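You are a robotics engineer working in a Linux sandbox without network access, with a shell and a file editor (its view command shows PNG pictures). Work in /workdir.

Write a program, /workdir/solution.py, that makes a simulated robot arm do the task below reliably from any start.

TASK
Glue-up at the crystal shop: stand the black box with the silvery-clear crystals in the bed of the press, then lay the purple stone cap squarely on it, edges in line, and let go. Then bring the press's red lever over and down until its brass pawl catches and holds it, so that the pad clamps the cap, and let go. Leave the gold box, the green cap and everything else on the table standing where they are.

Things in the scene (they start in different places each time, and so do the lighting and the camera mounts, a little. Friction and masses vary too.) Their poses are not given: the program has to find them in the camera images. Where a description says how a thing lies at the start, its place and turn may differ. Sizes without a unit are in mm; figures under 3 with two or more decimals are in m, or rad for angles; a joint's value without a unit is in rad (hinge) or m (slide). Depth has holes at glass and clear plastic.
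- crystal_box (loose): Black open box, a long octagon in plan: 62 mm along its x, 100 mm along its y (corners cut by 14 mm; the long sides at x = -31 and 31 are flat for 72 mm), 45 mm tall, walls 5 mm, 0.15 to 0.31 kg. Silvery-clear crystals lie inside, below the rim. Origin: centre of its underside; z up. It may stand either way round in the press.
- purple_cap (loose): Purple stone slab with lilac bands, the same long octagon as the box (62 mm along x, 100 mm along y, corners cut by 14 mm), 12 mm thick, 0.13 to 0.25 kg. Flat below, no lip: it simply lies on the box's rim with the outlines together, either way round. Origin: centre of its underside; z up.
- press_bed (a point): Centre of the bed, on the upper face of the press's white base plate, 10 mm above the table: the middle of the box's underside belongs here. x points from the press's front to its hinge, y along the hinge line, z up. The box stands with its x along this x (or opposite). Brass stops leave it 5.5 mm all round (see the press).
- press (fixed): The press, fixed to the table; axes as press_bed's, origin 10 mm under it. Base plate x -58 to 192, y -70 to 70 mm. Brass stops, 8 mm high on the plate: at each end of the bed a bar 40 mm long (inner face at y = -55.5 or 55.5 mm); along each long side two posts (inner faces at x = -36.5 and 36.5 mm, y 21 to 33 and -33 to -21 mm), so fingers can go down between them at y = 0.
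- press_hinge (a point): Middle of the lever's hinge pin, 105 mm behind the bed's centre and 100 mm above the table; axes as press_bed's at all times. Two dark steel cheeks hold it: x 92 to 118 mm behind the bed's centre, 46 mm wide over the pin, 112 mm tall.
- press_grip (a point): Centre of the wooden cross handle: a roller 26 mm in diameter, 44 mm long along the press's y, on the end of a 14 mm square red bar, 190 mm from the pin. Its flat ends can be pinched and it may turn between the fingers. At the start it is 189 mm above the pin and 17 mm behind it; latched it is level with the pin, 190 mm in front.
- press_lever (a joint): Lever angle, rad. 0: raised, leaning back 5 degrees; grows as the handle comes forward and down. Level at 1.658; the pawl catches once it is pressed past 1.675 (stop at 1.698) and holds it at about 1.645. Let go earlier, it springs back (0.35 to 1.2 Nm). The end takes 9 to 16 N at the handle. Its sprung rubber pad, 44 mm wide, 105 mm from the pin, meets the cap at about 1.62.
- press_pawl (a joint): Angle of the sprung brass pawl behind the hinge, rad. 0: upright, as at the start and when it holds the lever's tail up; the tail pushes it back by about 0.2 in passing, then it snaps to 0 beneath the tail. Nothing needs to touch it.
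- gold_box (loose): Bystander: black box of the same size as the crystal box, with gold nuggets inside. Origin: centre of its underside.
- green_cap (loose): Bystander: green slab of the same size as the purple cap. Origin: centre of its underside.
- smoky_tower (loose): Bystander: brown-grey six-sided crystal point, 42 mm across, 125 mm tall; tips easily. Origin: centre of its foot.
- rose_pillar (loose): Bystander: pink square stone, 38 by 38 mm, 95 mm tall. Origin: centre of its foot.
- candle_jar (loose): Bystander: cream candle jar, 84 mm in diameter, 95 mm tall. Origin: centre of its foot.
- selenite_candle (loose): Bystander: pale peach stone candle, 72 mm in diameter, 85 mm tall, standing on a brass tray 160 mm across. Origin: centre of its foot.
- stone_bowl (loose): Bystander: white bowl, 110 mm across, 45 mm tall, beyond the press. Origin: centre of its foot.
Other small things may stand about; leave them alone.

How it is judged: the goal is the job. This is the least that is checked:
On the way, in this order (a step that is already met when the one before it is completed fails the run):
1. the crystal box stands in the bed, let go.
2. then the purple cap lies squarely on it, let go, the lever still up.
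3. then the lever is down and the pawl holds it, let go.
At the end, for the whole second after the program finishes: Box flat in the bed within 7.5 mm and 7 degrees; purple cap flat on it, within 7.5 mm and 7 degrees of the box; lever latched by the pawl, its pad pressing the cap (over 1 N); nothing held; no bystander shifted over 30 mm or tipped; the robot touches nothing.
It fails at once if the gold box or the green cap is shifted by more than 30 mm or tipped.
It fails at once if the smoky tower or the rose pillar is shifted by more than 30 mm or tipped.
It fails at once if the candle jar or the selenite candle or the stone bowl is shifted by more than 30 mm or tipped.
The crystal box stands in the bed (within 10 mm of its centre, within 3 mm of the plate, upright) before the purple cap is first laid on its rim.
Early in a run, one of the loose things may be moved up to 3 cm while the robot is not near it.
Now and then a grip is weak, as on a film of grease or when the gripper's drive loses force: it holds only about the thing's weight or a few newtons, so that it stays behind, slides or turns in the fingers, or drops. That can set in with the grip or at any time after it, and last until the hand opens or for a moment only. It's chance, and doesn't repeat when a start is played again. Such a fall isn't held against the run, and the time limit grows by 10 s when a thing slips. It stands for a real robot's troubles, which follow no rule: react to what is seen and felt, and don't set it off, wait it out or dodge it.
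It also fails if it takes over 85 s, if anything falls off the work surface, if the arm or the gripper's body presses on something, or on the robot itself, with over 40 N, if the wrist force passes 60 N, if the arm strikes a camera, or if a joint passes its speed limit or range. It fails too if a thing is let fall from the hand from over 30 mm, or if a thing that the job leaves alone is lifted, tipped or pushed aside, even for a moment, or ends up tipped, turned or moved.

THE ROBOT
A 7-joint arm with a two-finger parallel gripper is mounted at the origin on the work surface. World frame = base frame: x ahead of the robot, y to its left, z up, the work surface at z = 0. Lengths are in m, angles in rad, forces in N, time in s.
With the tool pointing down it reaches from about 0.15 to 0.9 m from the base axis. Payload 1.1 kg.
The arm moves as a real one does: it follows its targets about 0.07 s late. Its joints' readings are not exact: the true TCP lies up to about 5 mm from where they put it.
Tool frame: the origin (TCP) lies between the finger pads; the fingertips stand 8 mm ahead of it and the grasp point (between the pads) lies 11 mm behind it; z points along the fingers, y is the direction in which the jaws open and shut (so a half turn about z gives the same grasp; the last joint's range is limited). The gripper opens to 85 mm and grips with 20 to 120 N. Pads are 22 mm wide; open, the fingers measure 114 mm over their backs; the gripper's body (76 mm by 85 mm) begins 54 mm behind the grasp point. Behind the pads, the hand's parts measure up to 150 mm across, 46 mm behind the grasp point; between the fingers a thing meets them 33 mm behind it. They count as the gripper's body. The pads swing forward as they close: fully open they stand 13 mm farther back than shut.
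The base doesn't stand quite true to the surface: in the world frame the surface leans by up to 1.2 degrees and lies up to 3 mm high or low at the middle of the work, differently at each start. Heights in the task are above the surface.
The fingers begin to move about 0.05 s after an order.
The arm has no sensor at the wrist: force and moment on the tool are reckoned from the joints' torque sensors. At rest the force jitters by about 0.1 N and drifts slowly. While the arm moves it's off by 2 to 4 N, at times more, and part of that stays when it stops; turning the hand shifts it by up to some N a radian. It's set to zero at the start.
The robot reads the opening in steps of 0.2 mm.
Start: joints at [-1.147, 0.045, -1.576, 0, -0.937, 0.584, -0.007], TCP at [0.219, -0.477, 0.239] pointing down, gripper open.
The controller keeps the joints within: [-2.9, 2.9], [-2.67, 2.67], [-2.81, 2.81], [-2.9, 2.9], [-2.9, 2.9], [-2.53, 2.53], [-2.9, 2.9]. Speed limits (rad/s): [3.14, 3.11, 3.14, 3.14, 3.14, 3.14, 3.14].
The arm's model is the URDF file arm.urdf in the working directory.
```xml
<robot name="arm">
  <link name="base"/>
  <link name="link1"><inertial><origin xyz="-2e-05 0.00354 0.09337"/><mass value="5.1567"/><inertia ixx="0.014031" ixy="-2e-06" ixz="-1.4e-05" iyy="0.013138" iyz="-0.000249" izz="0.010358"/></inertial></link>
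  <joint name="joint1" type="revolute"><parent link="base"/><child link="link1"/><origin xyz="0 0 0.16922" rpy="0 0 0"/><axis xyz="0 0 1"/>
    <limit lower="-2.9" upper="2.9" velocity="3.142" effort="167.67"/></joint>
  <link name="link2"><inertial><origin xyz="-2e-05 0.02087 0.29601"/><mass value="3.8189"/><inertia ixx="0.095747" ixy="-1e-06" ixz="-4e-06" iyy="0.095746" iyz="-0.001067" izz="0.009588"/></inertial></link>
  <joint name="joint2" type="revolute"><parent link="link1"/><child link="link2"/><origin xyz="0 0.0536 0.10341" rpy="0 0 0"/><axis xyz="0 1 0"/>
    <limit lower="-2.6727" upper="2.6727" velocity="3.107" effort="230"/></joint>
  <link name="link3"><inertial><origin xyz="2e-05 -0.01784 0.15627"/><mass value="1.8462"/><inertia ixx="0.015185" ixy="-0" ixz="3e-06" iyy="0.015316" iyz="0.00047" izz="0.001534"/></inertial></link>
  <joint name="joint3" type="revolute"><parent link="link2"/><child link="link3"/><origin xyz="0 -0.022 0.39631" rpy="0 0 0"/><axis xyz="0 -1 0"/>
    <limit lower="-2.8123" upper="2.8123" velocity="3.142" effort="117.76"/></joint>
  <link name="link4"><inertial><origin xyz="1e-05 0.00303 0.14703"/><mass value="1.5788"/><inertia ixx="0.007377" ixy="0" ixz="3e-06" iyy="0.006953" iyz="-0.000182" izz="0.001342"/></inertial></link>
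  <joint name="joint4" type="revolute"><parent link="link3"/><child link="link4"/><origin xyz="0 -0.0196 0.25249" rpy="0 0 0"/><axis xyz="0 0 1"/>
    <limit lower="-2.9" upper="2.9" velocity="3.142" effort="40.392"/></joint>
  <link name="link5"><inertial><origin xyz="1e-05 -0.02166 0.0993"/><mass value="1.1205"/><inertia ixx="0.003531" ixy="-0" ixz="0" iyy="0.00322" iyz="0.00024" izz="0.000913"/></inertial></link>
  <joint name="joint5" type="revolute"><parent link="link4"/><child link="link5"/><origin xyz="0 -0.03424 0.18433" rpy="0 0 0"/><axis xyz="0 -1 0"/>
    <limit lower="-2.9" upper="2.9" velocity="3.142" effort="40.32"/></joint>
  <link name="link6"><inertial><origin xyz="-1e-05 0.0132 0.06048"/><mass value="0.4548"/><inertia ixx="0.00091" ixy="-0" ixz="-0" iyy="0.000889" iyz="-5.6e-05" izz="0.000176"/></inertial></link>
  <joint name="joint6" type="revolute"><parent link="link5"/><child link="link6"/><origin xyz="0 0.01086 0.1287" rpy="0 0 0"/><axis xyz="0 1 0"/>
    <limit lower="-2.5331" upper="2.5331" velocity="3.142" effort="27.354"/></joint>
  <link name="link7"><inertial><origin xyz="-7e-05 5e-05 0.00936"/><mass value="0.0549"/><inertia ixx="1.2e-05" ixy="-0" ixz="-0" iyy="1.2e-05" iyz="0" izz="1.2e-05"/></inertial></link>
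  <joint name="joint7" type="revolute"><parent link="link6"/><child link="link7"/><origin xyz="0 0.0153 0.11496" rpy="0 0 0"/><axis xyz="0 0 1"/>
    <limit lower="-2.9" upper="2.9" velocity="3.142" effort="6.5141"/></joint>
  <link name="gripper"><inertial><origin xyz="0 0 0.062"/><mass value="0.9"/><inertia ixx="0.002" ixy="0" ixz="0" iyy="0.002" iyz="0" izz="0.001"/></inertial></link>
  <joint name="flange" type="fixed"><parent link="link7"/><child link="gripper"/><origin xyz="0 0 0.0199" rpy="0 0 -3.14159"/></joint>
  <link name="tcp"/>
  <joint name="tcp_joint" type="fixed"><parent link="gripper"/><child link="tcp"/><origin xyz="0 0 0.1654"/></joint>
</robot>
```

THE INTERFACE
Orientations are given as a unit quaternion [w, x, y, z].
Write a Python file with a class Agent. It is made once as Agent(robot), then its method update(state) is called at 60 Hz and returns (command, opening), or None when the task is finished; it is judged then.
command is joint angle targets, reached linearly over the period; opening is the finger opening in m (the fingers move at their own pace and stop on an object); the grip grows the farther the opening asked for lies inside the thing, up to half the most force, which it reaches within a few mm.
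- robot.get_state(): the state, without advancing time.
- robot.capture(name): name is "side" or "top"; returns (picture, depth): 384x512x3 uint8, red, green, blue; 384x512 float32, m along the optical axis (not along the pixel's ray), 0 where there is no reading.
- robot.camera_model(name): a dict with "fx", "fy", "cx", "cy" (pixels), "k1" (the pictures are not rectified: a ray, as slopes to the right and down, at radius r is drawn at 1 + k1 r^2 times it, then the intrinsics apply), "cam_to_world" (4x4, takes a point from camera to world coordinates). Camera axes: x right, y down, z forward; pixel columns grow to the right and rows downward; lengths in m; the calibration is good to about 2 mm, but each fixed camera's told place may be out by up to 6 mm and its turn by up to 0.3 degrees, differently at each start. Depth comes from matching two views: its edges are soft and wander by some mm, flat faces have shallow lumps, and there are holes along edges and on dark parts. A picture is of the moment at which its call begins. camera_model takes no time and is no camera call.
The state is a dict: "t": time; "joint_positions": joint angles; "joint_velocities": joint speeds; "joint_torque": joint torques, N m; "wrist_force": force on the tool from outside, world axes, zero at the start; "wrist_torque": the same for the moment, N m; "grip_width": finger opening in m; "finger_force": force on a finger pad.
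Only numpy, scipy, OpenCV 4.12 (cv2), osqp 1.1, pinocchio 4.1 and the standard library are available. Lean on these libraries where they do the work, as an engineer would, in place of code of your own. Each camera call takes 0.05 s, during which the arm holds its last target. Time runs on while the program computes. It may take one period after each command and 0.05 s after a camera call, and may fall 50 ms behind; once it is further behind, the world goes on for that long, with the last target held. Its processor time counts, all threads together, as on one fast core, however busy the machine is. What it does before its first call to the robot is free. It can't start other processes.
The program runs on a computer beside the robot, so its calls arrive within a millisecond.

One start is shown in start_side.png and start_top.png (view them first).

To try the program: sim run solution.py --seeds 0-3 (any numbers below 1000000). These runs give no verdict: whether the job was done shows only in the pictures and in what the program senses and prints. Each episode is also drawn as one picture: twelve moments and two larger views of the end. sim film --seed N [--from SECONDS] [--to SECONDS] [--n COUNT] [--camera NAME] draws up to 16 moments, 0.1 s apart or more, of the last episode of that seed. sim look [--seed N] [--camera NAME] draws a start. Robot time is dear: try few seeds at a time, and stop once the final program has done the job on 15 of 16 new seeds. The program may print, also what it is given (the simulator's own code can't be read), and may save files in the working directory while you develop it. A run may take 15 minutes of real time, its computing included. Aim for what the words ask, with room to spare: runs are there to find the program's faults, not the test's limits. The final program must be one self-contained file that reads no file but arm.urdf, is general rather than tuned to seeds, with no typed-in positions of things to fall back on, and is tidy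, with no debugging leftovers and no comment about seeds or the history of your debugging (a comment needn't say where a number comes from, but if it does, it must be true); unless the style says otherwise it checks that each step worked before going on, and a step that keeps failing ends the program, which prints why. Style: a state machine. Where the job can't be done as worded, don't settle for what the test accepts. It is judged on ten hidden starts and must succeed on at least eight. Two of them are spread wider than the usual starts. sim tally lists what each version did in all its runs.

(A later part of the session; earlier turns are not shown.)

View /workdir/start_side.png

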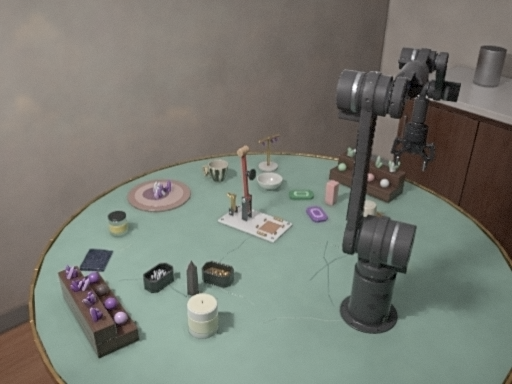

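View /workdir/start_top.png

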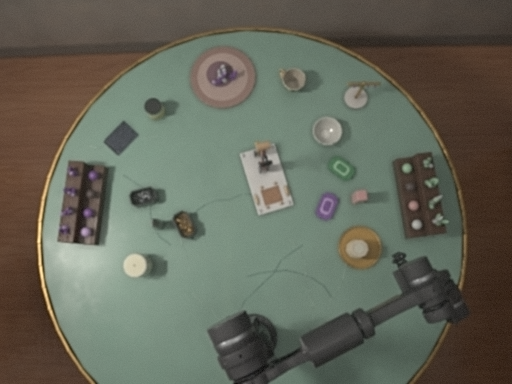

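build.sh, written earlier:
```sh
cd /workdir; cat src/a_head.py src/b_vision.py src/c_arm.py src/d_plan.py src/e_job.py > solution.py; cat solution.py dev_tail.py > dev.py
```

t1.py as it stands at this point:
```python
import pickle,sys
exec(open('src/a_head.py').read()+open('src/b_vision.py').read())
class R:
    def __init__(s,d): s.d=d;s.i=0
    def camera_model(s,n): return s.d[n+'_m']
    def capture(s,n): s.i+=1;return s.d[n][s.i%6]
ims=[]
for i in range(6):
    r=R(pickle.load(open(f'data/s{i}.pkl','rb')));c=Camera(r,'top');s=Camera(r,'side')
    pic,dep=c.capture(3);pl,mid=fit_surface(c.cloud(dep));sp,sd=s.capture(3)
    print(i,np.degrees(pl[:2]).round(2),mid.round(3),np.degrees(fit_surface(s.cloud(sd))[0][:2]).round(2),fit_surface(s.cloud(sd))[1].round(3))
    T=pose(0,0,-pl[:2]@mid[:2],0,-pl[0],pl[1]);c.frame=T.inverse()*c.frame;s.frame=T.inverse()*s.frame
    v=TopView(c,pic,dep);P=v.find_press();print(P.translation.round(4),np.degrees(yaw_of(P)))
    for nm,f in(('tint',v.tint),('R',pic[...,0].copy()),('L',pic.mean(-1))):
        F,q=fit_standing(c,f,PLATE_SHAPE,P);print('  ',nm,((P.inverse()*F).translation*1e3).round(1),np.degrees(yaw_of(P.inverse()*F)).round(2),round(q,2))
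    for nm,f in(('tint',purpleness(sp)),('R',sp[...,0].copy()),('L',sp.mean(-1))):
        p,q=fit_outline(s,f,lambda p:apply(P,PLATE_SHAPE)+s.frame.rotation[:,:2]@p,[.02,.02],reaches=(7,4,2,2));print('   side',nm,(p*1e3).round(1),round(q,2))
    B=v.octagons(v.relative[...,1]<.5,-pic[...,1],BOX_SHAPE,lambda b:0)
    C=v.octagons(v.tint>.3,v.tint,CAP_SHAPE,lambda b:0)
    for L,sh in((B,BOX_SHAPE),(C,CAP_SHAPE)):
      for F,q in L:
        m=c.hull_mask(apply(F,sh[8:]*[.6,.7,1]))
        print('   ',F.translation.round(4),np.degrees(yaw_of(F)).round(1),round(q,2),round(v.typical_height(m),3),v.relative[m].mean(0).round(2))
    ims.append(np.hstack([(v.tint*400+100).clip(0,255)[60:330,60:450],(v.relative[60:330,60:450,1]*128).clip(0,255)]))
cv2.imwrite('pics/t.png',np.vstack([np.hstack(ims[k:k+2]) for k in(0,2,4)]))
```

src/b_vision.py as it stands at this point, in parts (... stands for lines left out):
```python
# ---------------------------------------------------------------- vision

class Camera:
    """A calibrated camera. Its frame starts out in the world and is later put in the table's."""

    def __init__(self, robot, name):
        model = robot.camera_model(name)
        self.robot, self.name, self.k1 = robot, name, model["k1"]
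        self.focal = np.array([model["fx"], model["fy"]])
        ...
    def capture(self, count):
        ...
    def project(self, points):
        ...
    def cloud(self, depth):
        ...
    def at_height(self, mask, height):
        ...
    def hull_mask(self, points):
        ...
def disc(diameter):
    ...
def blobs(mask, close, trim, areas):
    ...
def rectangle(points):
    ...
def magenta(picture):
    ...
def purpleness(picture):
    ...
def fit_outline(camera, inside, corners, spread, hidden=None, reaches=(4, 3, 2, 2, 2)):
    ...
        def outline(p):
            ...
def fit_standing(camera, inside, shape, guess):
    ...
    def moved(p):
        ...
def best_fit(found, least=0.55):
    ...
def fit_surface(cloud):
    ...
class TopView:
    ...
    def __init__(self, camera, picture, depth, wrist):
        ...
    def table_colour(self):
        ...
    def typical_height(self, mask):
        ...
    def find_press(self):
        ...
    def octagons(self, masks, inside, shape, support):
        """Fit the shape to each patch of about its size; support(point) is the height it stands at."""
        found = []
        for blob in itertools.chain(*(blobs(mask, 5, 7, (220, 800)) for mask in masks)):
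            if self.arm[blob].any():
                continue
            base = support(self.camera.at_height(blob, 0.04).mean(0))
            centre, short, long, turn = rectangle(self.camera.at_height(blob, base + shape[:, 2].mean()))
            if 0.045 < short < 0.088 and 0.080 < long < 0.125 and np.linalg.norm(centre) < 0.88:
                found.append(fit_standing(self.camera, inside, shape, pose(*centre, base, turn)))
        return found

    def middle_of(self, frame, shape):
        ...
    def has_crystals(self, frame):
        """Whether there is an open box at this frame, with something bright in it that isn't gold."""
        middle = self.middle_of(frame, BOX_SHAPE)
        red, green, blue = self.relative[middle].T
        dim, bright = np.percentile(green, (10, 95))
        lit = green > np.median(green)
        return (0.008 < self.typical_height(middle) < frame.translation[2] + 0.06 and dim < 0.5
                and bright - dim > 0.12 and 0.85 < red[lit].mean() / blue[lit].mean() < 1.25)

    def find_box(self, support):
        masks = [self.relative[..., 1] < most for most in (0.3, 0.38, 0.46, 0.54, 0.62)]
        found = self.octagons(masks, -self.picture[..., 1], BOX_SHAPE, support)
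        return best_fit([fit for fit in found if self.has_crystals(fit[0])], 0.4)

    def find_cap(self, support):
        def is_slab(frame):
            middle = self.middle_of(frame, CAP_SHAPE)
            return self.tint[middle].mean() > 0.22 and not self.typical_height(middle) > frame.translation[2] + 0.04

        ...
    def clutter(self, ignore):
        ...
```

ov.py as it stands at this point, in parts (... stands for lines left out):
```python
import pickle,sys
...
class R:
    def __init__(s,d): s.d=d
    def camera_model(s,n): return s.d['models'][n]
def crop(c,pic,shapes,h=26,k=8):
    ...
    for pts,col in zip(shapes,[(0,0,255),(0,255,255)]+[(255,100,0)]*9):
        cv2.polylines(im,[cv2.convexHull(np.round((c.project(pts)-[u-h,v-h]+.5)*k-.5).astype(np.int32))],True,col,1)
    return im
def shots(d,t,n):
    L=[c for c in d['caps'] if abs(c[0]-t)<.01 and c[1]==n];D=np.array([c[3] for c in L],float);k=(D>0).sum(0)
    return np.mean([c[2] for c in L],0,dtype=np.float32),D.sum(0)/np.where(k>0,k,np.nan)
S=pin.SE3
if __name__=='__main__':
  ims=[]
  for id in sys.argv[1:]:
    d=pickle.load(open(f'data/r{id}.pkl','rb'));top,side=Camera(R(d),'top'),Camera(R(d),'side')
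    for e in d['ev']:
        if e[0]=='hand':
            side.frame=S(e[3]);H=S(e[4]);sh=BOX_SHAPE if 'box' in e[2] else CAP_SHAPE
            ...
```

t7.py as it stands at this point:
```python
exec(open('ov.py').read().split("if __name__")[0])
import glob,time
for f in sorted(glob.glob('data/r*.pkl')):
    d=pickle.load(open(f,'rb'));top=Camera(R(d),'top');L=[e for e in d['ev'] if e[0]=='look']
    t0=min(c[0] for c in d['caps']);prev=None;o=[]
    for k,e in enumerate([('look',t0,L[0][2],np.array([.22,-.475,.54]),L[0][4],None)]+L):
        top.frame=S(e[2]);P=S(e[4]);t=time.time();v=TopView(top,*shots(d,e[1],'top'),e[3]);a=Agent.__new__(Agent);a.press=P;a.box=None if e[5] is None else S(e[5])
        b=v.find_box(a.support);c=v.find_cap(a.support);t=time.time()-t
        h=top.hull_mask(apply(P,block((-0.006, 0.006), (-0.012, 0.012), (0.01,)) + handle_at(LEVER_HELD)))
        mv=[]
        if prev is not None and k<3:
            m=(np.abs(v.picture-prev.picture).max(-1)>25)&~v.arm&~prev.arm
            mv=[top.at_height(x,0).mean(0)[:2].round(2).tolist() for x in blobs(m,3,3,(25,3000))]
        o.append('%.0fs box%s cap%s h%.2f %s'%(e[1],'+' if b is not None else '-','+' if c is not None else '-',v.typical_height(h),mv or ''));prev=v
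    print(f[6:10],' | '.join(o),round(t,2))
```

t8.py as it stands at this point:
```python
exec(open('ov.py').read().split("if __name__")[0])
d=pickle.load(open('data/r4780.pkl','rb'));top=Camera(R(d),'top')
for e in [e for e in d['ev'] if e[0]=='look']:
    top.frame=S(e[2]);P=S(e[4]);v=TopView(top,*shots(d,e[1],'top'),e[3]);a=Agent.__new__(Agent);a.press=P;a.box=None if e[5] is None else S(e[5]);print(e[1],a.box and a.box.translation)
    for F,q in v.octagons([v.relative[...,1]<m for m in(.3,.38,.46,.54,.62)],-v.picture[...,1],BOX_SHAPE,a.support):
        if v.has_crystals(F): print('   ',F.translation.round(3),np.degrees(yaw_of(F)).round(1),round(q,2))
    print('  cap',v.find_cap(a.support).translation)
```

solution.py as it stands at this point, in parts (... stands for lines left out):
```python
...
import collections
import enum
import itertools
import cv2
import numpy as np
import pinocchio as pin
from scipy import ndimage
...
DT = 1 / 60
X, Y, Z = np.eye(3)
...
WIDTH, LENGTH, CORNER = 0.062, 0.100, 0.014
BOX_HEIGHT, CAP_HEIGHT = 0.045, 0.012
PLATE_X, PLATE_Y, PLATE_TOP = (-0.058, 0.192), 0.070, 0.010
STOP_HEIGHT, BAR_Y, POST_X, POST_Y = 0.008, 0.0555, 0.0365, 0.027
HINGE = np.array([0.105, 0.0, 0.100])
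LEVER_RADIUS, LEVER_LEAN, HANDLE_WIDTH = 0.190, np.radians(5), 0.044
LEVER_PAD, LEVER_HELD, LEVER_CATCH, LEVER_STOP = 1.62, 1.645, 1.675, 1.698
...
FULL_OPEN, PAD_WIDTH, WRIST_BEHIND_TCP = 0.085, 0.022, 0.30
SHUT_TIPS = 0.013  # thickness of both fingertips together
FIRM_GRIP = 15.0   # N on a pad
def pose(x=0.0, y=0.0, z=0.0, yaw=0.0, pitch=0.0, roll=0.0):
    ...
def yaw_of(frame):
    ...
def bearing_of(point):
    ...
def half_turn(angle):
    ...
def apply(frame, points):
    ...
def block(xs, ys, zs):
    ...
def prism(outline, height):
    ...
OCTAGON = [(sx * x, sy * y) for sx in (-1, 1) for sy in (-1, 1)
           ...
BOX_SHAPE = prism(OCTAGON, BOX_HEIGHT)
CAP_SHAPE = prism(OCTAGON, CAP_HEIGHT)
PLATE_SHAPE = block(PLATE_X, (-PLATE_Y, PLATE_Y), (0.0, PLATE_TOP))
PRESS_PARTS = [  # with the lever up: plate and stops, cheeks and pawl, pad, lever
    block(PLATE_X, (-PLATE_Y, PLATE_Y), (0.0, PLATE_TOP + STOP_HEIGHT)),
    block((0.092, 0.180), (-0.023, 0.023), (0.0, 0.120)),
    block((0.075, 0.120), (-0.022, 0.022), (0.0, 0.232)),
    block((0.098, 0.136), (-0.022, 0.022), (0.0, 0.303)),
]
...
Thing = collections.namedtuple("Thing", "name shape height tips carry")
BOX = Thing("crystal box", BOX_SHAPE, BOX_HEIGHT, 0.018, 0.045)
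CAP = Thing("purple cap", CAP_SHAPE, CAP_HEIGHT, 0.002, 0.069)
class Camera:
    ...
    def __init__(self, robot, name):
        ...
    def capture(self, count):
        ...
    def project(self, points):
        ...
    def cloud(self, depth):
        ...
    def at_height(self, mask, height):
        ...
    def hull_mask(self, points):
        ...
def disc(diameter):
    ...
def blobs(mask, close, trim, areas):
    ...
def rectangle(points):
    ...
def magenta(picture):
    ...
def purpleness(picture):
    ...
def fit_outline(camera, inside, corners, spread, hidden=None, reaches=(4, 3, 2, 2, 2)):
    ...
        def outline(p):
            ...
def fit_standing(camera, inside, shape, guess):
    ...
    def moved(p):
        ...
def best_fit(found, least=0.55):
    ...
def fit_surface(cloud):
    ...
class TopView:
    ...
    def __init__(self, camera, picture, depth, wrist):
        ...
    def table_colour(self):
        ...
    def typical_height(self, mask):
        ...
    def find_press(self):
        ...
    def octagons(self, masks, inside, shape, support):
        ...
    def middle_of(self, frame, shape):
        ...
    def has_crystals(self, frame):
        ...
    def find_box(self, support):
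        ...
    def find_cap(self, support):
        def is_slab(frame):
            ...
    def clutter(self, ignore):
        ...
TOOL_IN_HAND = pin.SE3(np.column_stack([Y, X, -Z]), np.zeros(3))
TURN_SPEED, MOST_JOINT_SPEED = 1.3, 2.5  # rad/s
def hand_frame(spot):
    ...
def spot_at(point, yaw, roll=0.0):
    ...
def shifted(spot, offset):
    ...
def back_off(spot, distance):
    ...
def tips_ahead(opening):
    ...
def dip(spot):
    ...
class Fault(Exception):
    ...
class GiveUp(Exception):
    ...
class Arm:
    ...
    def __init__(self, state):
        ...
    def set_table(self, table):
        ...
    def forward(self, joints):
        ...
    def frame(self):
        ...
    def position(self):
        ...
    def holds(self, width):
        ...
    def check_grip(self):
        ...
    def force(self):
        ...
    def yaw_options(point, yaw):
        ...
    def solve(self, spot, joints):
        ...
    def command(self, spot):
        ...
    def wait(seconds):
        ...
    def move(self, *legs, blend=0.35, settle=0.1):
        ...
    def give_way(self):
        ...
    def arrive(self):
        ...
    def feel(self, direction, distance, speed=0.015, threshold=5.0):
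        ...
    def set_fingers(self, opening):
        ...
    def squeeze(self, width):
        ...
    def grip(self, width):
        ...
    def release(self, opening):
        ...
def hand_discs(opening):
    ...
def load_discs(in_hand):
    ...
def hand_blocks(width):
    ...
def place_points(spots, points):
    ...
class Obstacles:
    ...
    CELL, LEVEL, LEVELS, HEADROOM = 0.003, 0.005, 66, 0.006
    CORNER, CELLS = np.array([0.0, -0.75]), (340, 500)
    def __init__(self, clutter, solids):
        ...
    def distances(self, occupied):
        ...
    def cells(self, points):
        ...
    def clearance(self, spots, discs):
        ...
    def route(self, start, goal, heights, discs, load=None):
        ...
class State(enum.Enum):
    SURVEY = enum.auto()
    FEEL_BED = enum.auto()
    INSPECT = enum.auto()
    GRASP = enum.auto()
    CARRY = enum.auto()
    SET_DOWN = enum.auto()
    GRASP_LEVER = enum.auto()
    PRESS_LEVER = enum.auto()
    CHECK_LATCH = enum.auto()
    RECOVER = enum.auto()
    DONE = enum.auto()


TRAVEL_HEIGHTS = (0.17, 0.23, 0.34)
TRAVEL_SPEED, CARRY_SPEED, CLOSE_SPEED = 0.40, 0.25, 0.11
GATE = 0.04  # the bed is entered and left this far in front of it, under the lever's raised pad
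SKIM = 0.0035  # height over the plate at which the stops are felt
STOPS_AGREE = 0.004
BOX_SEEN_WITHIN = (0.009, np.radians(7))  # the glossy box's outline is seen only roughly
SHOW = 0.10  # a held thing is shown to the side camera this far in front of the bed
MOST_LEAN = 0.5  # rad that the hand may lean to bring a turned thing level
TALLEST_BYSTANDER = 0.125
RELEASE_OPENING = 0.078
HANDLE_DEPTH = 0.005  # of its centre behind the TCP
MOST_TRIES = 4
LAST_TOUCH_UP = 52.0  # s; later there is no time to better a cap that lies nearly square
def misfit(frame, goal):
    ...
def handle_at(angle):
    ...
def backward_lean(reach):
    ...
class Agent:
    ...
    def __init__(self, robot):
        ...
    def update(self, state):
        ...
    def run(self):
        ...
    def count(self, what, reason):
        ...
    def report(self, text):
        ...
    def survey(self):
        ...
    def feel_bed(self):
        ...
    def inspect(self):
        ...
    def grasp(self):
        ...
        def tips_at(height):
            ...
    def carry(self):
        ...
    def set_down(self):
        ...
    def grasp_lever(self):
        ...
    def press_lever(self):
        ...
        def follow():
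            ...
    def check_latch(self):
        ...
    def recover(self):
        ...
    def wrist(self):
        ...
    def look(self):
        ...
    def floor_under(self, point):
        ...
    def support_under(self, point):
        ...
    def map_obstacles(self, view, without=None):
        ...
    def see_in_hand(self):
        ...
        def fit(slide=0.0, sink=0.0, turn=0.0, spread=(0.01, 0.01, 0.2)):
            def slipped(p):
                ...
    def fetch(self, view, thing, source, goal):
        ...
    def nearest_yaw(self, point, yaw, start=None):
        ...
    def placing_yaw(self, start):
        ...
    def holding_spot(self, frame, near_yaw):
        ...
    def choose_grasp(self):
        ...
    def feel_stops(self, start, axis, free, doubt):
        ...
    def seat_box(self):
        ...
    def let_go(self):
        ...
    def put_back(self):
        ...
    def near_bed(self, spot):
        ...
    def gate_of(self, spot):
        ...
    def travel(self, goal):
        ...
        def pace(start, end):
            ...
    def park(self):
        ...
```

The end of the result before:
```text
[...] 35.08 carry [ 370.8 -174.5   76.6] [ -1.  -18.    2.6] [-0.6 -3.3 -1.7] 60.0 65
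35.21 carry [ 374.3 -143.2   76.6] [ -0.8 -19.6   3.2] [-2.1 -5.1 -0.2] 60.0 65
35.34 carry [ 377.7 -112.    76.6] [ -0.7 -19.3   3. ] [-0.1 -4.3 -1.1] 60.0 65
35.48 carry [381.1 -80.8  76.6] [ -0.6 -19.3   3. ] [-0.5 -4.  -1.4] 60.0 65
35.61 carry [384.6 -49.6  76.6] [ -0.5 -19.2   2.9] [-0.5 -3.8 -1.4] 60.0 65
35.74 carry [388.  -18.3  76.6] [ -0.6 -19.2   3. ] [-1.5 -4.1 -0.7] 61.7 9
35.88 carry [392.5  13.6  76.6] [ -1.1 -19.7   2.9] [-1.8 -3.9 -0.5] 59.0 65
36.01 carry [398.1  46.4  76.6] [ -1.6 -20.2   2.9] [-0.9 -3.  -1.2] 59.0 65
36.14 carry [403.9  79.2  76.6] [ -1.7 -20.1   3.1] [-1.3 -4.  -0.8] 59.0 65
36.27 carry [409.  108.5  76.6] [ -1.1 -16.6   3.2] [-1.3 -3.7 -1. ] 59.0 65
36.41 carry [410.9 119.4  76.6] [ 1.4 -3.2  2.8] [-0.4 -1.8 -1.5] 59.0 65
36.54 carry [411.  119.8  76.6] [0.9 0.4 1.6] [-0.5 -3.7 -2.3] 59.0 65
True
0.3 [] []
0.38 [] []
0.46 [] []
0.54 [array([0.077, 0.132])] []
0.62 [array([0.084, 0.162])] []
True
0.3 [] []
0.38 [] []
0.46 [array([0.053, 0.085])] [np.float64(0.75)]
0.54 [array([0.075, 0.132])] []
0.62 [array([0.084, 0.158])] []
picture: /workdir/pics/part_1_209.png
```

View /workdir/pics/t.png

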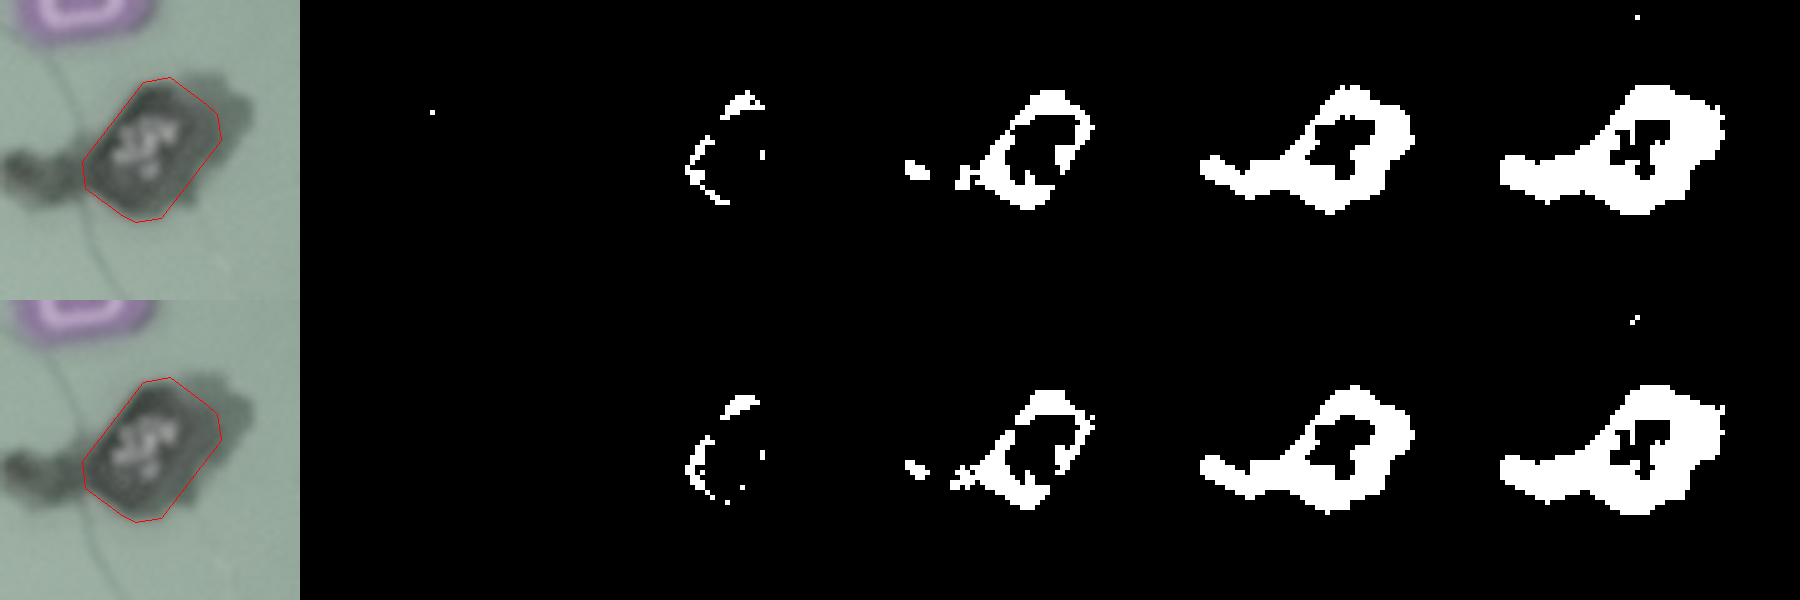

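```bash
cd /workdir; python3 - <<'E'
s=open('src/b_vision.py').read()
s=s.replace('''        masks = [self.relative[..., 1] < most for most in (0.3, 0.38, 0.46, 0.54, 0.62)]
''','''        masks = [self.relative[..., 1] < most for most in np.arange(0.32, 0.66, 0.04)]
        masks += [(self.relative[..., 1] < most) & (self.tint > 0.04) for most in (0.6, 0.75)]  # without shadows
''').replace("blobs(mask, 5, 7, (220, 800))","blobs(mask, 5, 11, (200, 800))").replace("0.080 < long","0.072 < long")
s=s.replace('''        return (0.008 < self.typical_height(middle) < frame.translation[2] + 0.06 and dim < 0.5
                and bright - dim > 0.12 and 0.85 < red[lit].mean() / blue[lit].mean() < 1.25)
''','''        grey = 0.85 < red[lit].mean() / blue[lit].mean() < 1.25 and 0.02 < self.tint[middle].mean() < CAP_TINT
        return grey and dim < 0.6 and bright - dim > 0.12 and 0.01 < self.typical_height(middle) < 0.07
''').replace("self.tint[middle].mean() > 0.22","self.tint[middle].mean() > CAP_TINT")
s=s.replace("class Camera:","CAP_TINT = 0.24  # purpleness, against the table's, above which a thing is purple rather than grey\n\n\nclass Camera:")
open('src/b_vision.py','w').write(s)
E
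sh build.sh; cat > t12.py <<'E'
exec(open('ov.py').read().split("if __name__")[0])
import glob,time
np.set_printoptions(suppress=True,precision=2,linewidth=200)
F_=collections.defaultdict(list);T=[]
for f in sorted(glob.glob('data/r*.pkl')):
    try: d=pickle.load(open(f,'rb'))
    except Exception: continue
    top=Camera(R(d),'top');L=[e for e in d['ev'] if e[0]=='look'];t0=min(c[0] for c in d['caps']);o=[]
    for k,e in enumerate([('look',t0,L[0][2],np.array([.22,-.475,.54]),L[0][4],None)]+L[:2]):
        top.frame=S(e[2]);P=S(e[4]);v=TopView(top,*shots(d,e[1],'top'),e[3]);a=Agent.__new__(Agent);a.press=P;a.box=None if e[5] is None else S(e[5])
        al=[];oc=v.octagons;v.octagons=lambda *x:(al.append(oc(*x)),al[-1])[1]
        t=time.time();b=v.find_box(a.floor_under);c=v.find_cap(a.support_under);T.append(time.time()-t)
        good=[(F,q) for F,q in al[0] if v.has_crystals(F)]
        o.append('n%d q%.2f sp%.0f'%(len(good),max(q for F,q in good),1e3*max(misfit(F,b)[0] for F,q in good)) if b is not None else 'NONE')
        if a.box is not None: o.append('err %.0f %.0f'%(misfit(b,a.box)[0]*1e3,np.degrees(misfit(b,a.box)[1])))
        if c is None: o.append('NOCAP')
        for F,q in al[0]+al[1]:
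            m=v.middle_of(F,BOX_SHAPE if any(F is x for x,_ in al[0]) else CAP_SHAPE);r,g,bl=v.relative[m].T;lit=g>np.median(g);lo,hi=np.percentile(g,(10,95))
            k='box' if misfit(F,b)[0]<.012 else 'cap' if misfit(F,c)[0]<.012 else 'gold' if r[lit].mean()/bl[lit].mean()>1.25 and .015<v.typical_height(m)<.04 else 'other'
            F_[k].append([r[lit].mean()/bl[lit].mean(),v.tint[m].mean(),lo,hi-lo,v.typical_height(m)*100,q])
    print(f[6:10],' | '.join(o))
print('r/b tint dim spark h(cm) q',max(T))
for k,x in F_.items(): print(k,len(x),np.nanmin(x,0),np.nanmax(x,0))
E
python3 t12.py
```

```text
0494 n9 q0.82 sp0 | n10 q0.88 sp0 | n9 q0.90 sp0 | err 2 4
1844 n8 q0.79 sp0 | n8 q0.82 sp0 | n9 q0.70 sp4 | err 3 7
2291 n9 q0.83 sp0 | n8 q0.77 sp0 | n9 q0.89 sp1 | err 3 0
3340 n4 q0.84 sp0 | n4 q0.77 sp0 | n4 q0.68 sp0 | err 2 2
3799 n5 q0.62 sp1 | n5 q0.71 sp0 | n7 q0.75 sp0
4780 n6 q0.76 sp360 | n6 q0.79 sp0 | n7 q0.67 sp0
4920 n8 q0.84 sp0 | n8 q0.82 sp0 | n4 q0.75 sp0 | err 2 4
5020 n7 q0.73 sp0 | n5 q0.67 sp0 | n4 q0.70 sp0
5561 n7 q0.80 sp0 | n7 q0.87 sp0 | n6 q0.86 sp0 | err 3 3
6691 n4 q0.73 sp3 | n5 q0.67 sp0 | n7 q0.72 sp2 | err 3 1
7060 n10 q0.77 sp0 | n9 q0.83 sp0 | n8 q0.75 sp1 | err 4 1
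7738 n7 q0.94 sp0 | n8 q0.94 sp0 | n10 q0.75 sp0 | err 3 2
9089 n3 q0.71 sp0 | n4 q0.86 sp0 | n7 q0.85 sp0 | err 1 2
9178 n6 q0.60 sp4 | n7 q0.76 sp6 | n7 q0.81 sp0 | err 1 1
9764 n9 q0.80 sp0 | n9 q0.87 sp0 | n7 q0.82 sp0 | err 3 3
r/b tint dim spark h(cm) q 0.39569091796875
box 309 [1.02 0.06 0.17 0.37 2.   0.52] [1.06 0.09 0.42 0.76 3.95 0.94]
gold 242 [1.42 0.05 0.32 0.21 1.73 0.56] [1.8  0.08 0.49 0.49 2.86 1.  ]
cap 159 [0.91 0.28 0.56 0.31 0.59 0.59] [0.98 0.33 0.67 0.47 1.83 1.  ]
other 47 [  0.97   0.     0.22   0.03 -76.13   0.19] [ 1.96  0.27  0.66  1.23 15.39  0.74]
```

```bash
cd /workdir; python3 - <<'E'
s=open('src/b_vision.py').read()
s=s.replace("0.85 < red[lit].mean() / blue[lit].mean() < 1.25","0.9 < red[lit].mean() / blue[lit].mean() < 1.22").replace("dim < 0.6 and bright - dim > 0.12 and 0.01 < self.typical_height(middle) < 0.07","dim < 0.55 and bright - dim > 0.22 and 0.012 < self.typical_height(middle) < 0.06").replace("CAP_TINT = 0.24","CAP_TINT = 0.2")
open('src/b_vision.py','w').write(s)
s=open('src/e_job.py').read()
s=s.replace("(0.009, np.radians(7))","(0.009, np.radians(12))")
open('src/e_job.py','w').write(s)
E
sh build.sh; sed -i 's/^        if c is None/        [print("  FP",F.translation,q,v.typical_height(v.middle_of(F,BOX_SHAPE))) for F,q in good if misfit(F,b)[0]>.02]\n        if c is None/' t12.py; python3 t12.py | cut -c1-90; cat src/a_head.py src/b_vision.py | head -340; awk 'length>120' solution.py
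```

```text
0494 n9 q0.82 sp0 | n10 q0.88 sp0 | n9 q0.90 sp0 | err 2 4
1844 n8 q0.79 sp0 | n8 q0.82 sp0 | n9 q0.70 sp4 | err 3 7
2291 n9 q0.83 sp0 | n8 q0.77 sp0 | n9 q0.89 sp1 | err 3 0
3340 n4 q0.84 sp0 | n4 q0.77 sp0 | n4 q0.68 sp0 | err 2 2
3799 n5 q0.62 sp1 | n5 q0.71 sp0 | n7 q0.75 sp0
  FP [ 0.4 -0.6  0. ] 0.7441860465116279 0.052674076986193086
4780 n6 q0.76 sp360 | n6 q0.79 sp0 | n7 q0.67 sp0
4920 n8 q0.84 sp0 | n8 q0.82 sp0 | n4 q0.75 sp0 | err 2 4
5020 n7 q0.73 sp0 | n5 q0.67 sp0 | n4 q0.70 sp0
5561 n7 q0.80 sp0 | n7 q0.87 sp0 | n6 q0.86 sp0 | err 3 3
6691 n4 q0.73 sp3 | n5 q0.67 sp0 | n7 q0.72 sp2 | err 3 1
7060 n10 q0.77 sp0 | n9 q0.83 sp0 | n8 q0.75 sp1 | err 4 1
7738 n7 q0.94 sp0 | n8 q0.94 sp0 | n10 q0.75 sp0 | err 3 2
9089 n3 q0.71 sp0 | n4 q0.86 sp0 | n7 q0.85 sp0 | err 1 2
9178 n6 q0.60 sp4 | n7 q0.76 sp6 | n7 q0.81 sp0 | err 1 1
9764 n9 q0.80 sp0 | n9 q0.87 sp0 | n7 q0.82 sp0 | err 3 3
r/b tint dim spark h(cm) q 0.4465982913970947
box 309 [1.02 0.06 0.17 0.37 2.   0.52] [1.06 0.09 0.42 0.76 3.95 0.94]
gold 242 [1.42 0.05 0.32 0.21 1.73 0.56] [1.8  0.08 0.49 0.49 2.86 1.  ]
cap 159 [0.91 0.28 0.56 0.31 0.59 0.59] [0.98 0.33 0.67 0.47 1.83 1.  ]
other 47 [  0.97   0.     0.22   0.03 -76.13   0.19] [ 1.96  0.27  0.66  1.23 15.39  0.74]
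"""Glue-up: crystal box into the press, purple cap onto the box, lever down until the pawl holds.

All work is done in the table frame (z = 0 on the surface). The top camera finds the things by
fitting their outlines; the fingertips feel the press's bed to tie that frame to the arm; the side
camera measures how a thing sits in the hand just before it is set down.
"""
import collections
import enum
import itertools

import cv2
import numpy as np
import pinocchio as pin
from scipy import ndimage

cv2.setNumThreads(1)

DT = 1 / 60
X, Y, Z = np.eye(3)

# The things (m, rad).
WIDTH, LENGTH, CORNER = 0.062, 0.100, 0.014
BOX_HEIGHT, CAP_HEIGHT = 0.045, 0.012
PLATE_X, PLATE_Y, PLATE_TOP = (-0.058, 0.192), 0.070, 0.010
STOP_HEIGHT, BAR_Y, POST_X, POST_Y = 0.008, 0.0555, 0.0365, 0.027
HINGE = np.array([0.105, 0.0, 0.100])
LEVER_RADIUS, LEVER_LEAN, HANDLE_WIDTH = 0.190, np.radians(5), 0.044
LEVER_PAD, LEVER_HELD, LEVER_CATCH, LEVER_STOP = 1.62, 1.645, 1.675, 1.698

# The hand.
FULL_OPEN, PAD_WIDTH, WRIST_BEHIND_TCP = 0.085, 0.022, 0.30
SHUT_TIPS = 0.013  # thickness of both fingertips together
FIRM_GRIP = 15.0   # N on a pad


def pose(x=0.0, y=0.0, z=0.0, yaw=0.0, pitch=0.0, roll=0.0):
    return pin.SE3(pin.rpy.rpyToMatrix(roll, pitch, yaw), np.array([x, y, z], float))


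def yaw_of(frame):
    return np.arctan2(frame.rotation[1, 0], frame.rotation[0, 0])


def bearing_of(point):
    return np.arctan2(point[1], point[0])


def half_turn(angle):
    """The angle, taken modulo half a turn, that is nearest to zero."""
    return (angle + np.pi / 2) % np.pi - np.pi / 2


def apply(frame, points):
    return points @ frame.rotation.T + frame.translation


def block(xs, ys, zs):
    return np.array(list(itertools.product(xs, ys, zs)))


def prism(outline, height):
    return np.array([(x, y, z) for z in (0.0, height) for x, y in outline])


OCTAGON = [(sx * x, sy * y) for sx in (-1, 1) for sy in (-1, 1)
           for x, y in ((WIDTH / 2, LENGTH / 2 - CORNER), (WIDTH / 2 - CORNER, LENGTH / 2))]
BOX_SHAPE = prism(OCTAGON, BOX_HEIGHT)
CAP_SHAPE = prism(OCTAGON, CAP_HEIGHT)
PLATE_SHAPE = block(PLATE_X, (-PLATE_Y, PLATE_Y), (0.0, PLATE_TOP))
PRESS_PARTS = [  # with the lever up: plate and stops, cheeks and pawl, pad, lever
    block(PLATE_X, (-PLATE_Y, PLATE_Y), (0.0, PLATE_TOP + STOP_HEIGHT)),
    block((0.092, 0.180), (-0.023, 0.023), (0.0, 0.120)),
    block((0.075, 0.120), (-0.022, 0.022), (0.0, 0.232)),
    block((0.098, 0.136), (-0.022, 0.022), (0.0, 0.303)),
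]

# tips: how far above its underside the fingertips hold it; carry: its height on the way.
Thing = collections.namedtuple("Thing", "name shape height tips carry")
BOX = Thing("crystal box", BOX_SHAPE, BOX_HEIGHT, 0.018, 0.045)
CAP = Thing("purple cap", CAP_SHAPE, CAP_HEIGHT, 0.002, 0.069)


# ---------------------------------------------------------------- vision

CAP_TINT = 0.2  # purpleness, against the table's, above which a thing is purple rather than grey


class Camera:
    """A calibrated camera. Its frame starts out in the world and is later put in the table's."""

    def __init__(self, robot, name):
        model = robot.camera_model(name)
        self.robot, self.name, self.k1 = robot, name, model["k1"]
        self.focal = np.array([model["fx"], model["fy"]])
        self.centre = np.array([model["cx"], model["cy"]])
        self.frame = pin.SE3(np.array(model["cam_to_world"], float))
        drawn = (np.dstack(np.meshgrid(np.arange(512), np.arange(384))) - self.centre) / self.focal
        slopes = drawn
        for _ in range(5):
            slopes = drawn / (1 + self.k1 * (slopes ** 2).sum(-1, keepdims=True))
        self.rays = np.dstack([slopes, np.ones((384, 512))])

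    def capture(self, count):
        """Picture and depth, averaged over several shots; depth is NaN where there is none."""
        pictures, depths = zip(*(self.robot.capture(self.name) for _ in range(count)))
        readings = np.count_nonzero(depths, axis=0)
        depth = np.sum(depths, axis=0) / np.where(readings > 0, readings, np.nan)
        return np.mean(pictures, axis=0, dtype=np.float32), depth

    def project(self, points):
        local = apply(self.frame.inverse(), points)
        slopes = local[..., :2] / local[..., 2:]
        return slopes * (1 + self.k1 * (slopes ** 2).sum(-1, keepdims=True)) * self.focal + self.centre

    def cloud(self, depth):
        return apply(self.frame, self.rays * depth[..., None])

    def at_height(self, mask, height):
        """Where the rays of the masked pixels meet a level plane."""
        rays = self.rays[mask] @ self.frame.rotation.T
        origin = self.frame.translation
        return origin + rays * ((height - origin[2]) / rays[:, 2:])

    def hull_mask(self, points):
        mask = np.zeros((384, 512), np.uint8)
        cv2.fillConvexPoly(mask, cv2.convexHull(np.round(self.project(points)).astype(np.int32)), 1)
        return mask.astype(bool)


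def disc(diameter):
    return cv2.getStructuringElement(cv2.MORPH_ELLIPSE, (diameter, diameter))


def blobs(mask, close, trim, areas):
    """The patches of a mask within a range of areas, gaps closed and thin parts trimmed (pixels)."""
    mask = cv2.morphologyEx(mask.astype(np.uint8), cv2.MORPH_CLOSE, disc(close))
    mask = ndimage.binary_fill_holes(mask).astype(np.uint8)
    count, labels, stats, _ = cv2.connectedComponentsWithStats(cv2.morphologyEx(mask, cv2.MORPH_OPEN, disc(trim)))
    return [labels == k for k in range(1, count) if areas[0] < stats[k, cv2.CC_STAT_AREA] < areas[1]]


def rectangle(points):
    """Centre, short side, long side and the short side's direction of the points' plan."""
    centre, (a, b), angle = cv2.minAreaRect(points[:, :2].astype(np.float32))
    return np.array(centre), min(a, b), max(a, b), np.radians(angle if a < b else angle + 90)


def magenta(picture):
    return picture @ np.array([0.5, -1.0, 0.5], np.float32)


def purpleness(picture):
    """Magenta as a share of the brightness, which shadows hardly change."""
    return magenta(picture) / (picture.mean(-1) + 15)


def fit_outline(camera, inside, corners, spread, hidden=None, reaches=(4, 3, 2, 2, 2)):
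    """Fit a convex body's silhouette to the edges at which the image `inside` falls off outwards.

    corners(p) gives the body's corners for parameters p, which start at zero and are expected
    within `spread`. Returns p and the share of the unhidden outline that lies on an edge.
    """
    spread = np.append(spread, 0.3)  # the last parameter swells the outline, in pixels
    params = np.zeros(len(spread))
    for reach in reaches:
        pixels = camera.project(corners(params[:-1]))
        first = cv2.convexHull(pixels.astype(np.float32), returnPoints=False).ravel()
        second = np.roll(first, -1)
        counts = np.round(np.linalg.norm(pixels[second] - pixels[first], axis=1)).astype(int)
        along = np.concatenate([(np.arange(n) + 0.5) / max(n, 1) for n in counts])[:, None]
        first, second = np.repeat(first, counts), np.repeat(second, counts)

        def outline(p):
            ends = camera.project(corners(p[:-1]))
            return ends[first] * (1 - along) + ends[second] * along

        points = outline(params)
        normals = (pixels[second] - pixels[first]) @ np.array([[0.0, -1.0], [1.0, 0.0]])
        normals /= np.linalg.norm(normals, axis=1, keepdims=True)
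        steps = np.arange(-reach - 1, reach + 1.01, 0.25)
        probes = points[:, None] + steps[:, None] * normals[:, None]
        profiles = cv2.remap(inside, probes.astype(np.float32), None, cv2.INTER_CUBIC)
        fall = -ndimage.gaussian_filter1d(profiles, 2.0, axis=1, order=1, mode="nearest")
        peak = fall[:, 4:-4].argmax(1) + 4
        before, top, after = (fall[np.arange(len(peak)), peak + k] for k in (-1, 0, 1))
        curvature = np.minimum(before - 2 * top + after, -1e-9)
        errors = steps[peak] + 0.125 * np.clip((before - after) / curvature, -1, 1) - params[-1]
        seen = np.ones(len(points), bool)
        if hidden is not None:
            seen = ~ndimage.map_coordinates(hidden, points.T[::-1], order=0)
        if seen.sum() < 12:
            return params[:-1], 0.0
        edge = seen & (top >= np.maximum(before, after)) & (top > 0.25 * np.percentile(top[seen], 75))
        slopes = np.column_stack([((outline(params + 1e-5 * unit) - points) * normals).sum(1) / 1e-5
                                  for unit in np.eye(len(params))])
        slopes[:, -1] = 1.0
        change = np.zeros(len(params))
        for softness in (reach, 1.0, 0.6, 0.6):
            weights = edge / (1 + ((errors - slopes @ change) / softness) ** 2)
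            change = np.linalg.solve(slopes.T * weights @ slopes + np.diag(spread ** -2.0),
                                     slopes.T * weights @ errors - params / spread ** 2)
        params += change
    return params[:-1], np.mean((edge & (np.abs(errors - slopes @ change) < 1.0))[seen])


def fit_standing(camera, inside, shape, guess):
    """Refine the place and turn of a body that stands level."""
    def moved(p):
        return guess * pose(p[0], p[1], 0.0, p[2])

    params, quality = fit_outline(camera, inside, lambda p: apply(moved(p), shape), [0.02, 0.02, 0.3])
    return moved(params), quality


def best_fit(found, least=0.55):
    """The frame of the best of some (frame, quality) fits, or None if none is good."""
    frame, quality = max(found, key=lambda fit: fit[1], default=(None, 0.0))
    return frame if quality > least else None


def fit_surface(cloud):
    """Coefficients (a, b, c) of the table z = a x + b y + c, and the middle of the part used."""
    points = cloud[::3, ::3].reshape(-1, 3)
    reach = np.linalg.norm(points[:, :2], axis=1)
    points = points[(np.abs(points[:, 2]) < 0.05) & (points[:, 0] > 0.1) & (reach < 0.85)]
    terms = np.column_stack([points[:, :2], np.ones(len(points))])
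    keep = np.ones(len(points), bool)
    for tolerance in (0.02, 0.012, 0.008, 0.007, 0.007):
        plane = np.linalg.lstsq(terms[keep], points[keep, 2], rcond=None)[0]
        keep = np.abs(terms @ plane - points[:, 2]) < tolerance
    return plane, points[keep].mean(0)


class TopView:
    """One look from the top camera, which must already be in the table frame."""

    def __init__(self, camera, picture, depth, wrist):
        self.camera, self.picture = camera, picture
        above = camera.frame.translation[2]
        level = fit_surface(camera.cloud(depth))[1][2]
        self.cloud = camera.cloud(depth * above / (above - level))  # takes out the depth's bias
        self.height = self.cloud[..., 2]
        self.relative = (picture + 3) / (self.table_colour() + 3)
        self.tint = purpleness(100 * self.relative)
        raised = cv2.morphologyEx((~(self.height < 0.14)).astype(np.uint8), cv2.MORPH_OPEN, disc(3))
        labels = cv2.connectedComponents(raised)[1]
        column, row = np.clip(camera.project(wrist), 0, (511, 383)).astype(int)
        arm = (labels == labels[row, column]) & (raised > 0)
        self.arm = cv2.dilate(arm.astype(np.uint8), disc(11)) > 0

    def table_colour(self):
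        """The colour that the bare table has, or would have, at each pixel."""
        flat = np.abs(self.height) < 0.02
        tint = purpleness(self.picture)
        bare = (flat & (np.abs(tint - np.median(tint[flat])) < 0.06)).astype(np.float32)
        layers = cv2.resize(np.dstack([self.picture * bare[..., None], bare]), (128, 96), interpolation=cv2.INTER_AREA)
        layers = cv2.GaussianBlur(layers, (0, 0), 6) + 0.001 * layers.mean((0, 1))
        return cv2.resize(layers[..., :3] / layers[..., 3:], (512, 384))

    def typical_height(self, mask):
        heights = self.height[mask & np.isfinite(self.height)]
        return np.median(heights) if len(heights) else np.nan

    def find_press(self):
        """The frame of the press, on the table under the bed's centre, or None."""
        found = []
        for least in (0.05, 0.08, 0.11):
            plate = (self.tint > least) & (self.relative.mean(-1) > 0.6)
            for blob in blobs(plate | (self.height > 0.06), 3, 21, (1500, 4500)):
                centre, short, long, turn = rectangle(self.camera.at_height(blob, PLATE_TOP))
                tall = self.cloud[blob & (self.height > 0.06)]
                if abs(short - 2 * PLATE_Y) > 0.03 or abs(long - np.ptp(PLATE_X)) > 0.05 or len(tall) < 10:
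                    continue
                back = np.array([-np.sin(turn), np.cos(turn)])
                back *= np.sign((tall[:, :2].mean(0) - centre) @ back)
                guess = pose(*(centre - back * (long / 2 + PLATE_X[0])), 0.0, np.arctan2(back[1], back[0]))
                found.append(fit_standing(self.camera, self.tint, PLATE_SHAPE, guess))
        return best_fit(found)

    def octagons(self, masks, inside, shape, support):
        """Fit the shape to each patch of about its size; support(point) is the height it stands at."""
        found = []
        for blob in itertools.chain(*(blobs(mask, 5, 11, (200, 800)) for mask in masks)):
            if self.arm[blob].any():
                continue
            base = support(self.camera.at_height(blob, 0.04).mean(0))
            centre, short, long, turn = rectangle(self.camera.at_height(blob, base + shape[:, 2].mean()))
            if 0.045 < short < 0.088 and 0.072 < long < 0.125 and np.linalg.norm(centre) < 0.88:
                found.append(fit_standing(self.camera, inside, shape, pose(*centre, base, turn)))
        return found

    def middle_of(self, frame, shape):
        return self.camera.hull_mask(apply(frame, shape[8:] * (0.6, 0.7, 1.0)))

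    def has_crystals(self, frame):
        """Whether there is an open box at this frame, with something bright in it that isn't gold."""
        middle = self.middle_of(frame, BOX_SHAPE)
        red, green, blue = self.relative[middle].T
        dim, bright = np.percentile(green, (10, 95))
        lit = green > np.median(green)
        grey = 0.9 < red[lit].mean() / blue[lit].mean() < 1.22 and 0.02 < self.tint[middle].mean() < CAP_TINT
        return grey and dim < 0.55 and bright - dim > 0.22 and 0.012 < self.typical_height(middle) < 0.06

    def find_box(self, support):
        masks = [self.relative[..., 1] < most for most in np.arange(0.32, 0.66, 0.04)]
        masks += [(self.relative[..., 1] < most) & (self.tint > 0.04) for most in (0.6, 0.75)]  # without shadows
        found = self.octagons(masks, -self.picture[..., 1], BOX_SHAPE, support)
        return best_fit([fit for fit in found if self.has_crystals(fit[0])], 0.4)

    def find_cap(self, support):
        def is_slab(frame):
            middle = self.middle_of(frame, CAP_SHAPE)
            return self.tint[middle].mean() > CAP_TINT and not self.typical_height(middle) > frame.translation[2] + 0.04

        masks = [self.tint > least for least in (0.18, 0.24, 0.30)]
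        found = self.octagons(masks, self.picture[..., 2] - self.picture[..., 1], CAP_SHAPE, support)
        return best_fit([fit for fit in found if is_slab(fit[0])])

    def clutter(self, ignore):
        """Points on top of whatever stands on the table outside the `ignore` mask, erring high."""
        height = cv2.medianBlur(np.nan_to_num(self.height).astype(np.float32), 3)
        peak = cv2.dilate(height, disc(5))
        coloured = (np.abs(self.tint) > 0.08) | (np.abs(self.relative[..., 0] - self.relative[..., 2]) > 0.25)
        coloured = cv2.morphologyEx((coloured | (self.relative[..., 1] < 0.45)).astype(np.uint8), cv2.MORPH_OPEN, disc(3))
        keep = ~ignore & ~self.arm
        standing = keep & np.isfinite(self.height) & (height > np.where(coloured, 0.02, 0.03))
        tops = np.column_stack([self.cloud[standing, :2], 1.1 * peak[standing] + 0.015])
        flat = self.camera.at_height(keep & (coloured > 0) & (height <= 0.02), 0.012)
        return np.vstack([tops, flat])


        coloured = cv2.morphologyEx((coloured | (self.relative[..., 1] < 0.45)).astype(np.uint8), cv2.MORPH_OPEN, disc(3))
```

```bash
cd /workdir; python3 - <<'E'
s=open('src/b_vision.py').read()
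s=s.replace('''                found.append(fit_standing(self.camera, inside, shape, pose(*centre, base, turn)))
        return found
''','''                found.append(fit_standing(self.camera, inside, shape, pose(*centre, base, turn)))
        return [fit for fit in found if self.height_around(fit[0], shape) < 0.026]

    def height_around(self, frame, shape):
        """The typical height in a ring round a body: low if it stands free, high if it is part of something."""
        inner, outer = (self.camera.hull_mask(apply(frame, shape * scale)) for scale in ((1.6, 1.4, 1), (2.2, 1.8, 1)))
        return self.typical_height(outer & ~inner)
''')
s=s.replace('''        coloured = cv2.morphologyEx((coloured | (self.relative[..., 1] < 0.45)).astype(np.uint8), cv2.MORPH_OPEN, disc(3))
''','''        coloured |= self.relative[..., 1] < 0.45
        coloured = cv2.morphologyEx(coloured.astype(np.uint8), cv2.MORPH_OPEN, disc(3))
''')
s=s.replace('''        """Fit the shape to each patch of about its size; support(point) is the height it stands at."""''','''        """Fit the shape to each free-standing patch of its size; support(point) is the height it stands at."""''')
open('src/b_vision.py','w').write(s)
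E
sh build.sh; python3 t12.py | cut -c1-90
cat > t13.py <<'E'
exec(open('ov.py').read().split("if __name__")[0])
import glob
H=collections.defaultdict(list)
for f in sorted(glob.glob('data/r*.pkl')):
    try: d=pickle.load(open(f,'rb'))
    except Exception: continue
    top=Camera(R(d),'top')
    for e in [e for e in d['ev'] if e[0]=='look'][:-1]:
        top.frame=S(e[2]);v=TopView(top,*shots(d,e[1],'top'),e[3]);a=Agent.__new__(Agent);a.press=S(e[4]);a.box=None if e[5] is None else S(e[5])
        b=v.find_box(a.floor_under);c=v.find_cap(a.support_under)
        if c is None: print('no cap',f,e[1])
        for n,F,sh in(('box',b,BOX_SHAPE),('cap',c,CAP_SHAPE)):
            if F is not None: H[n,round(F.translation[2],3)].append(v.height_around(F,sh))
for k,x in H.items(): print(k,len(x),round(max(x),4))
E
python3 t13.py; awk 'length>120' solution.py
```

```text
0494 n9 q0.82 sp0 | n10 q0.88 sp0 | n9 q0.90 sp0 | err 2 4
1844 n8 q0.79 sp0 | n8 q0.82 sp0 | n9 q0.70 sp4 | err 3 7
2291 n9 q0.83 sp0 | n8 q0.77 sp0 | n9 q0.89 sp1 | err 3 0
3340 n4 q0.84 sp0 | n4 q0.77 sp0 | n4 q0.68 sp0 | err 2 2
3799 n5 q0.62 sp1 | n5 q0.71 sp0 | n7 q0.75 sp0
  FP [ 0.4 -0.6  0. ] 0.7441860465116279 0.052674076986193086
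4780 n6 q0.76 sp360 | n6 q0.79 sp0 | n7 q0.67 sp0
4920 n8 q0.84 sp0 | n8 q0.82 sp0 | n4 q0.75 sp0 | err 2 4
5020 n7 q0.73 sp0 | n5 q0.67 sp0 | n4 q0.70 sp0
5561 n7 q0.80 sp0 | n7 q0.87 sp0 | n6 q0.86 sp0 | err 3 3
6691 n4 q0.73 sp3 | n5 q0.67 sp0 | n7 q0.72 sp2 | err 3 1
7060 n10 q0.77 sp0 | n9 q0.83 sp0 | n8 q0.75 sp1 | err 4 1
7738 n7 q0.94 sp0 | n8 q0.94 sp0 | n10 q0.75 sp0 | err 3 2
9089 n3 q0.71 sp0 | n4 q0.86 sp0 | n7 q0.85 sp0 | err 1 2
9178 n6 q0.60 sp4 | n7 q0.76 sp6 | n7 q0.81 sp0 | err 1 1
9764 n9 q0.80 sp0 | n9 q0.87 sp0 | n7 q0.82 sp0 | err 3 3
r/b tint dim spark h(cm) q 0.38892173767089844
box 309 [1.02 0.06 0.17 0.37 2.   0.52] [1.06 0.09 0.42 0.76 3.95 0.94]
gold 242 [1.42 0.05 0.32 0.21 1.73 0.56] [1.8  0.08 0.49 0.49 2.86 1.  ]
cap 159 [0.91 0.28 0.56 0.31 0.59 0.59] [0.98 0.33 0.67 0.47 1.83 1.  ]
other 38 [  0.97   0.     0.34   0.03 -76.13   0.19] [ 1.96  0.27  0.66  1.23 15.39  0.74]
('box', np.float64(0.0)) 18 0.0136
('cap', np.float64(0.0)) 34 0.0022
('box', np.float64(0.01)) 17 0.0056
('cap', np.float64(0.055)) 15 0.0054
```

```bash
cd /workdir; python3 - <<'E'
s=open('src/b_vision.py').read()
s=s.replace('''    def typical_height(self, mask):
        heights = self.height[mask & np.isfinite(self.height)]
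        return np.median(heights) if len(heights) else np.nan
''','''    def typical_height(self, mask, percentile=50):
        heights = self.height[mask & np.isfinite(self.height)]
        return np.percentile(heights, percentile) if len(heights) else np.nan
''').replace("self.typical_height(outer & ~inner)","self.typical_height(outer & ~inner, 70)").replace("shape) < 0.026]","shape) < 0.04]")
s=s.replace('''        return grey and dim < 0.55 and bright - dim > 0.22 and 0.012 < self.typical_height(middle) < 0.06
''','''        filled = 0.012 < self.typical_height(middle) < frame.translation[2] + BOX_HEIGHT
        return grey and filled and dim < 0.55 and bright - dim > 0.22
''')
open('src/b_vision.py','w').write(s)
E
sh build.sh; python3 t12.py | cut -c1-90 | grep -E "FP|NO|^(box|gold|cap|other)"; python3 t13.py
cat > t14.py <<'E'
exec(open('ov.py').read().split("if __name__")[0])
d=pickle.load(open('data/r4780.pkl','rb'));top=Camera(R(d),'top');e=[e for e in d['ev'] if e[0]=='look'][0];top.frame=S(e[2])
v=TopView(top,*shots(d,min(c[0] for c in d['caps']),'top'),np.array([.22,-.475,.54]));ha=v.height_around;v.height_around=lambda *a:0
for F,q in v.octagons([v.relative[...,1]<m for m in np.arange(.32,.66,.04)]+[(v.relative[...,1]<m)&(v.tint>.04) for m in(.6,.75)],-v.picture[...,1],BOX_SHAPE,lambda p:0):
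    if F.translation[1]<-.5: print(F.translation.round(3),q,ha(F,BOX_SHAPE),v.has_crystals(F))
E
python3 t14.py
```

```text
box 309 [1.02 0.06 0.17 0.37 2.   0.52] [1.06 0.09 0.42 0.76 3.95 0.94]
gold 242 [1.42 0.05 0.32 0.21 1.73 0.56] [1.8  0.08 0.49 0.49 2.86 1.  ]
cap 159 [0.91 0.28 0.56 0.31 0.59 0.59] [0.98 0.33 0.67 0.47 1.83 1.  ]
other 37 [  0.97   0.     0.34   0.03 -76.13   0.19] [ 1.96  0.27  0.66  0.41 15.39  0.7 ]
('box', np.float64(0.0)) 17 0.0059
('cap', np.float64(0.0)) 34 0.0042
('box', np.float64(0.01)) 17 0.0099
('cap', np.float64(0.055)) 15 0.0089
[ 0.534 -0.588  0.   ] 0.6046511627906976 0.08526709596485037 False
[ 0.396 -0.602  0.   ] 0.7441860465116279 0.06461633861855248 False
```

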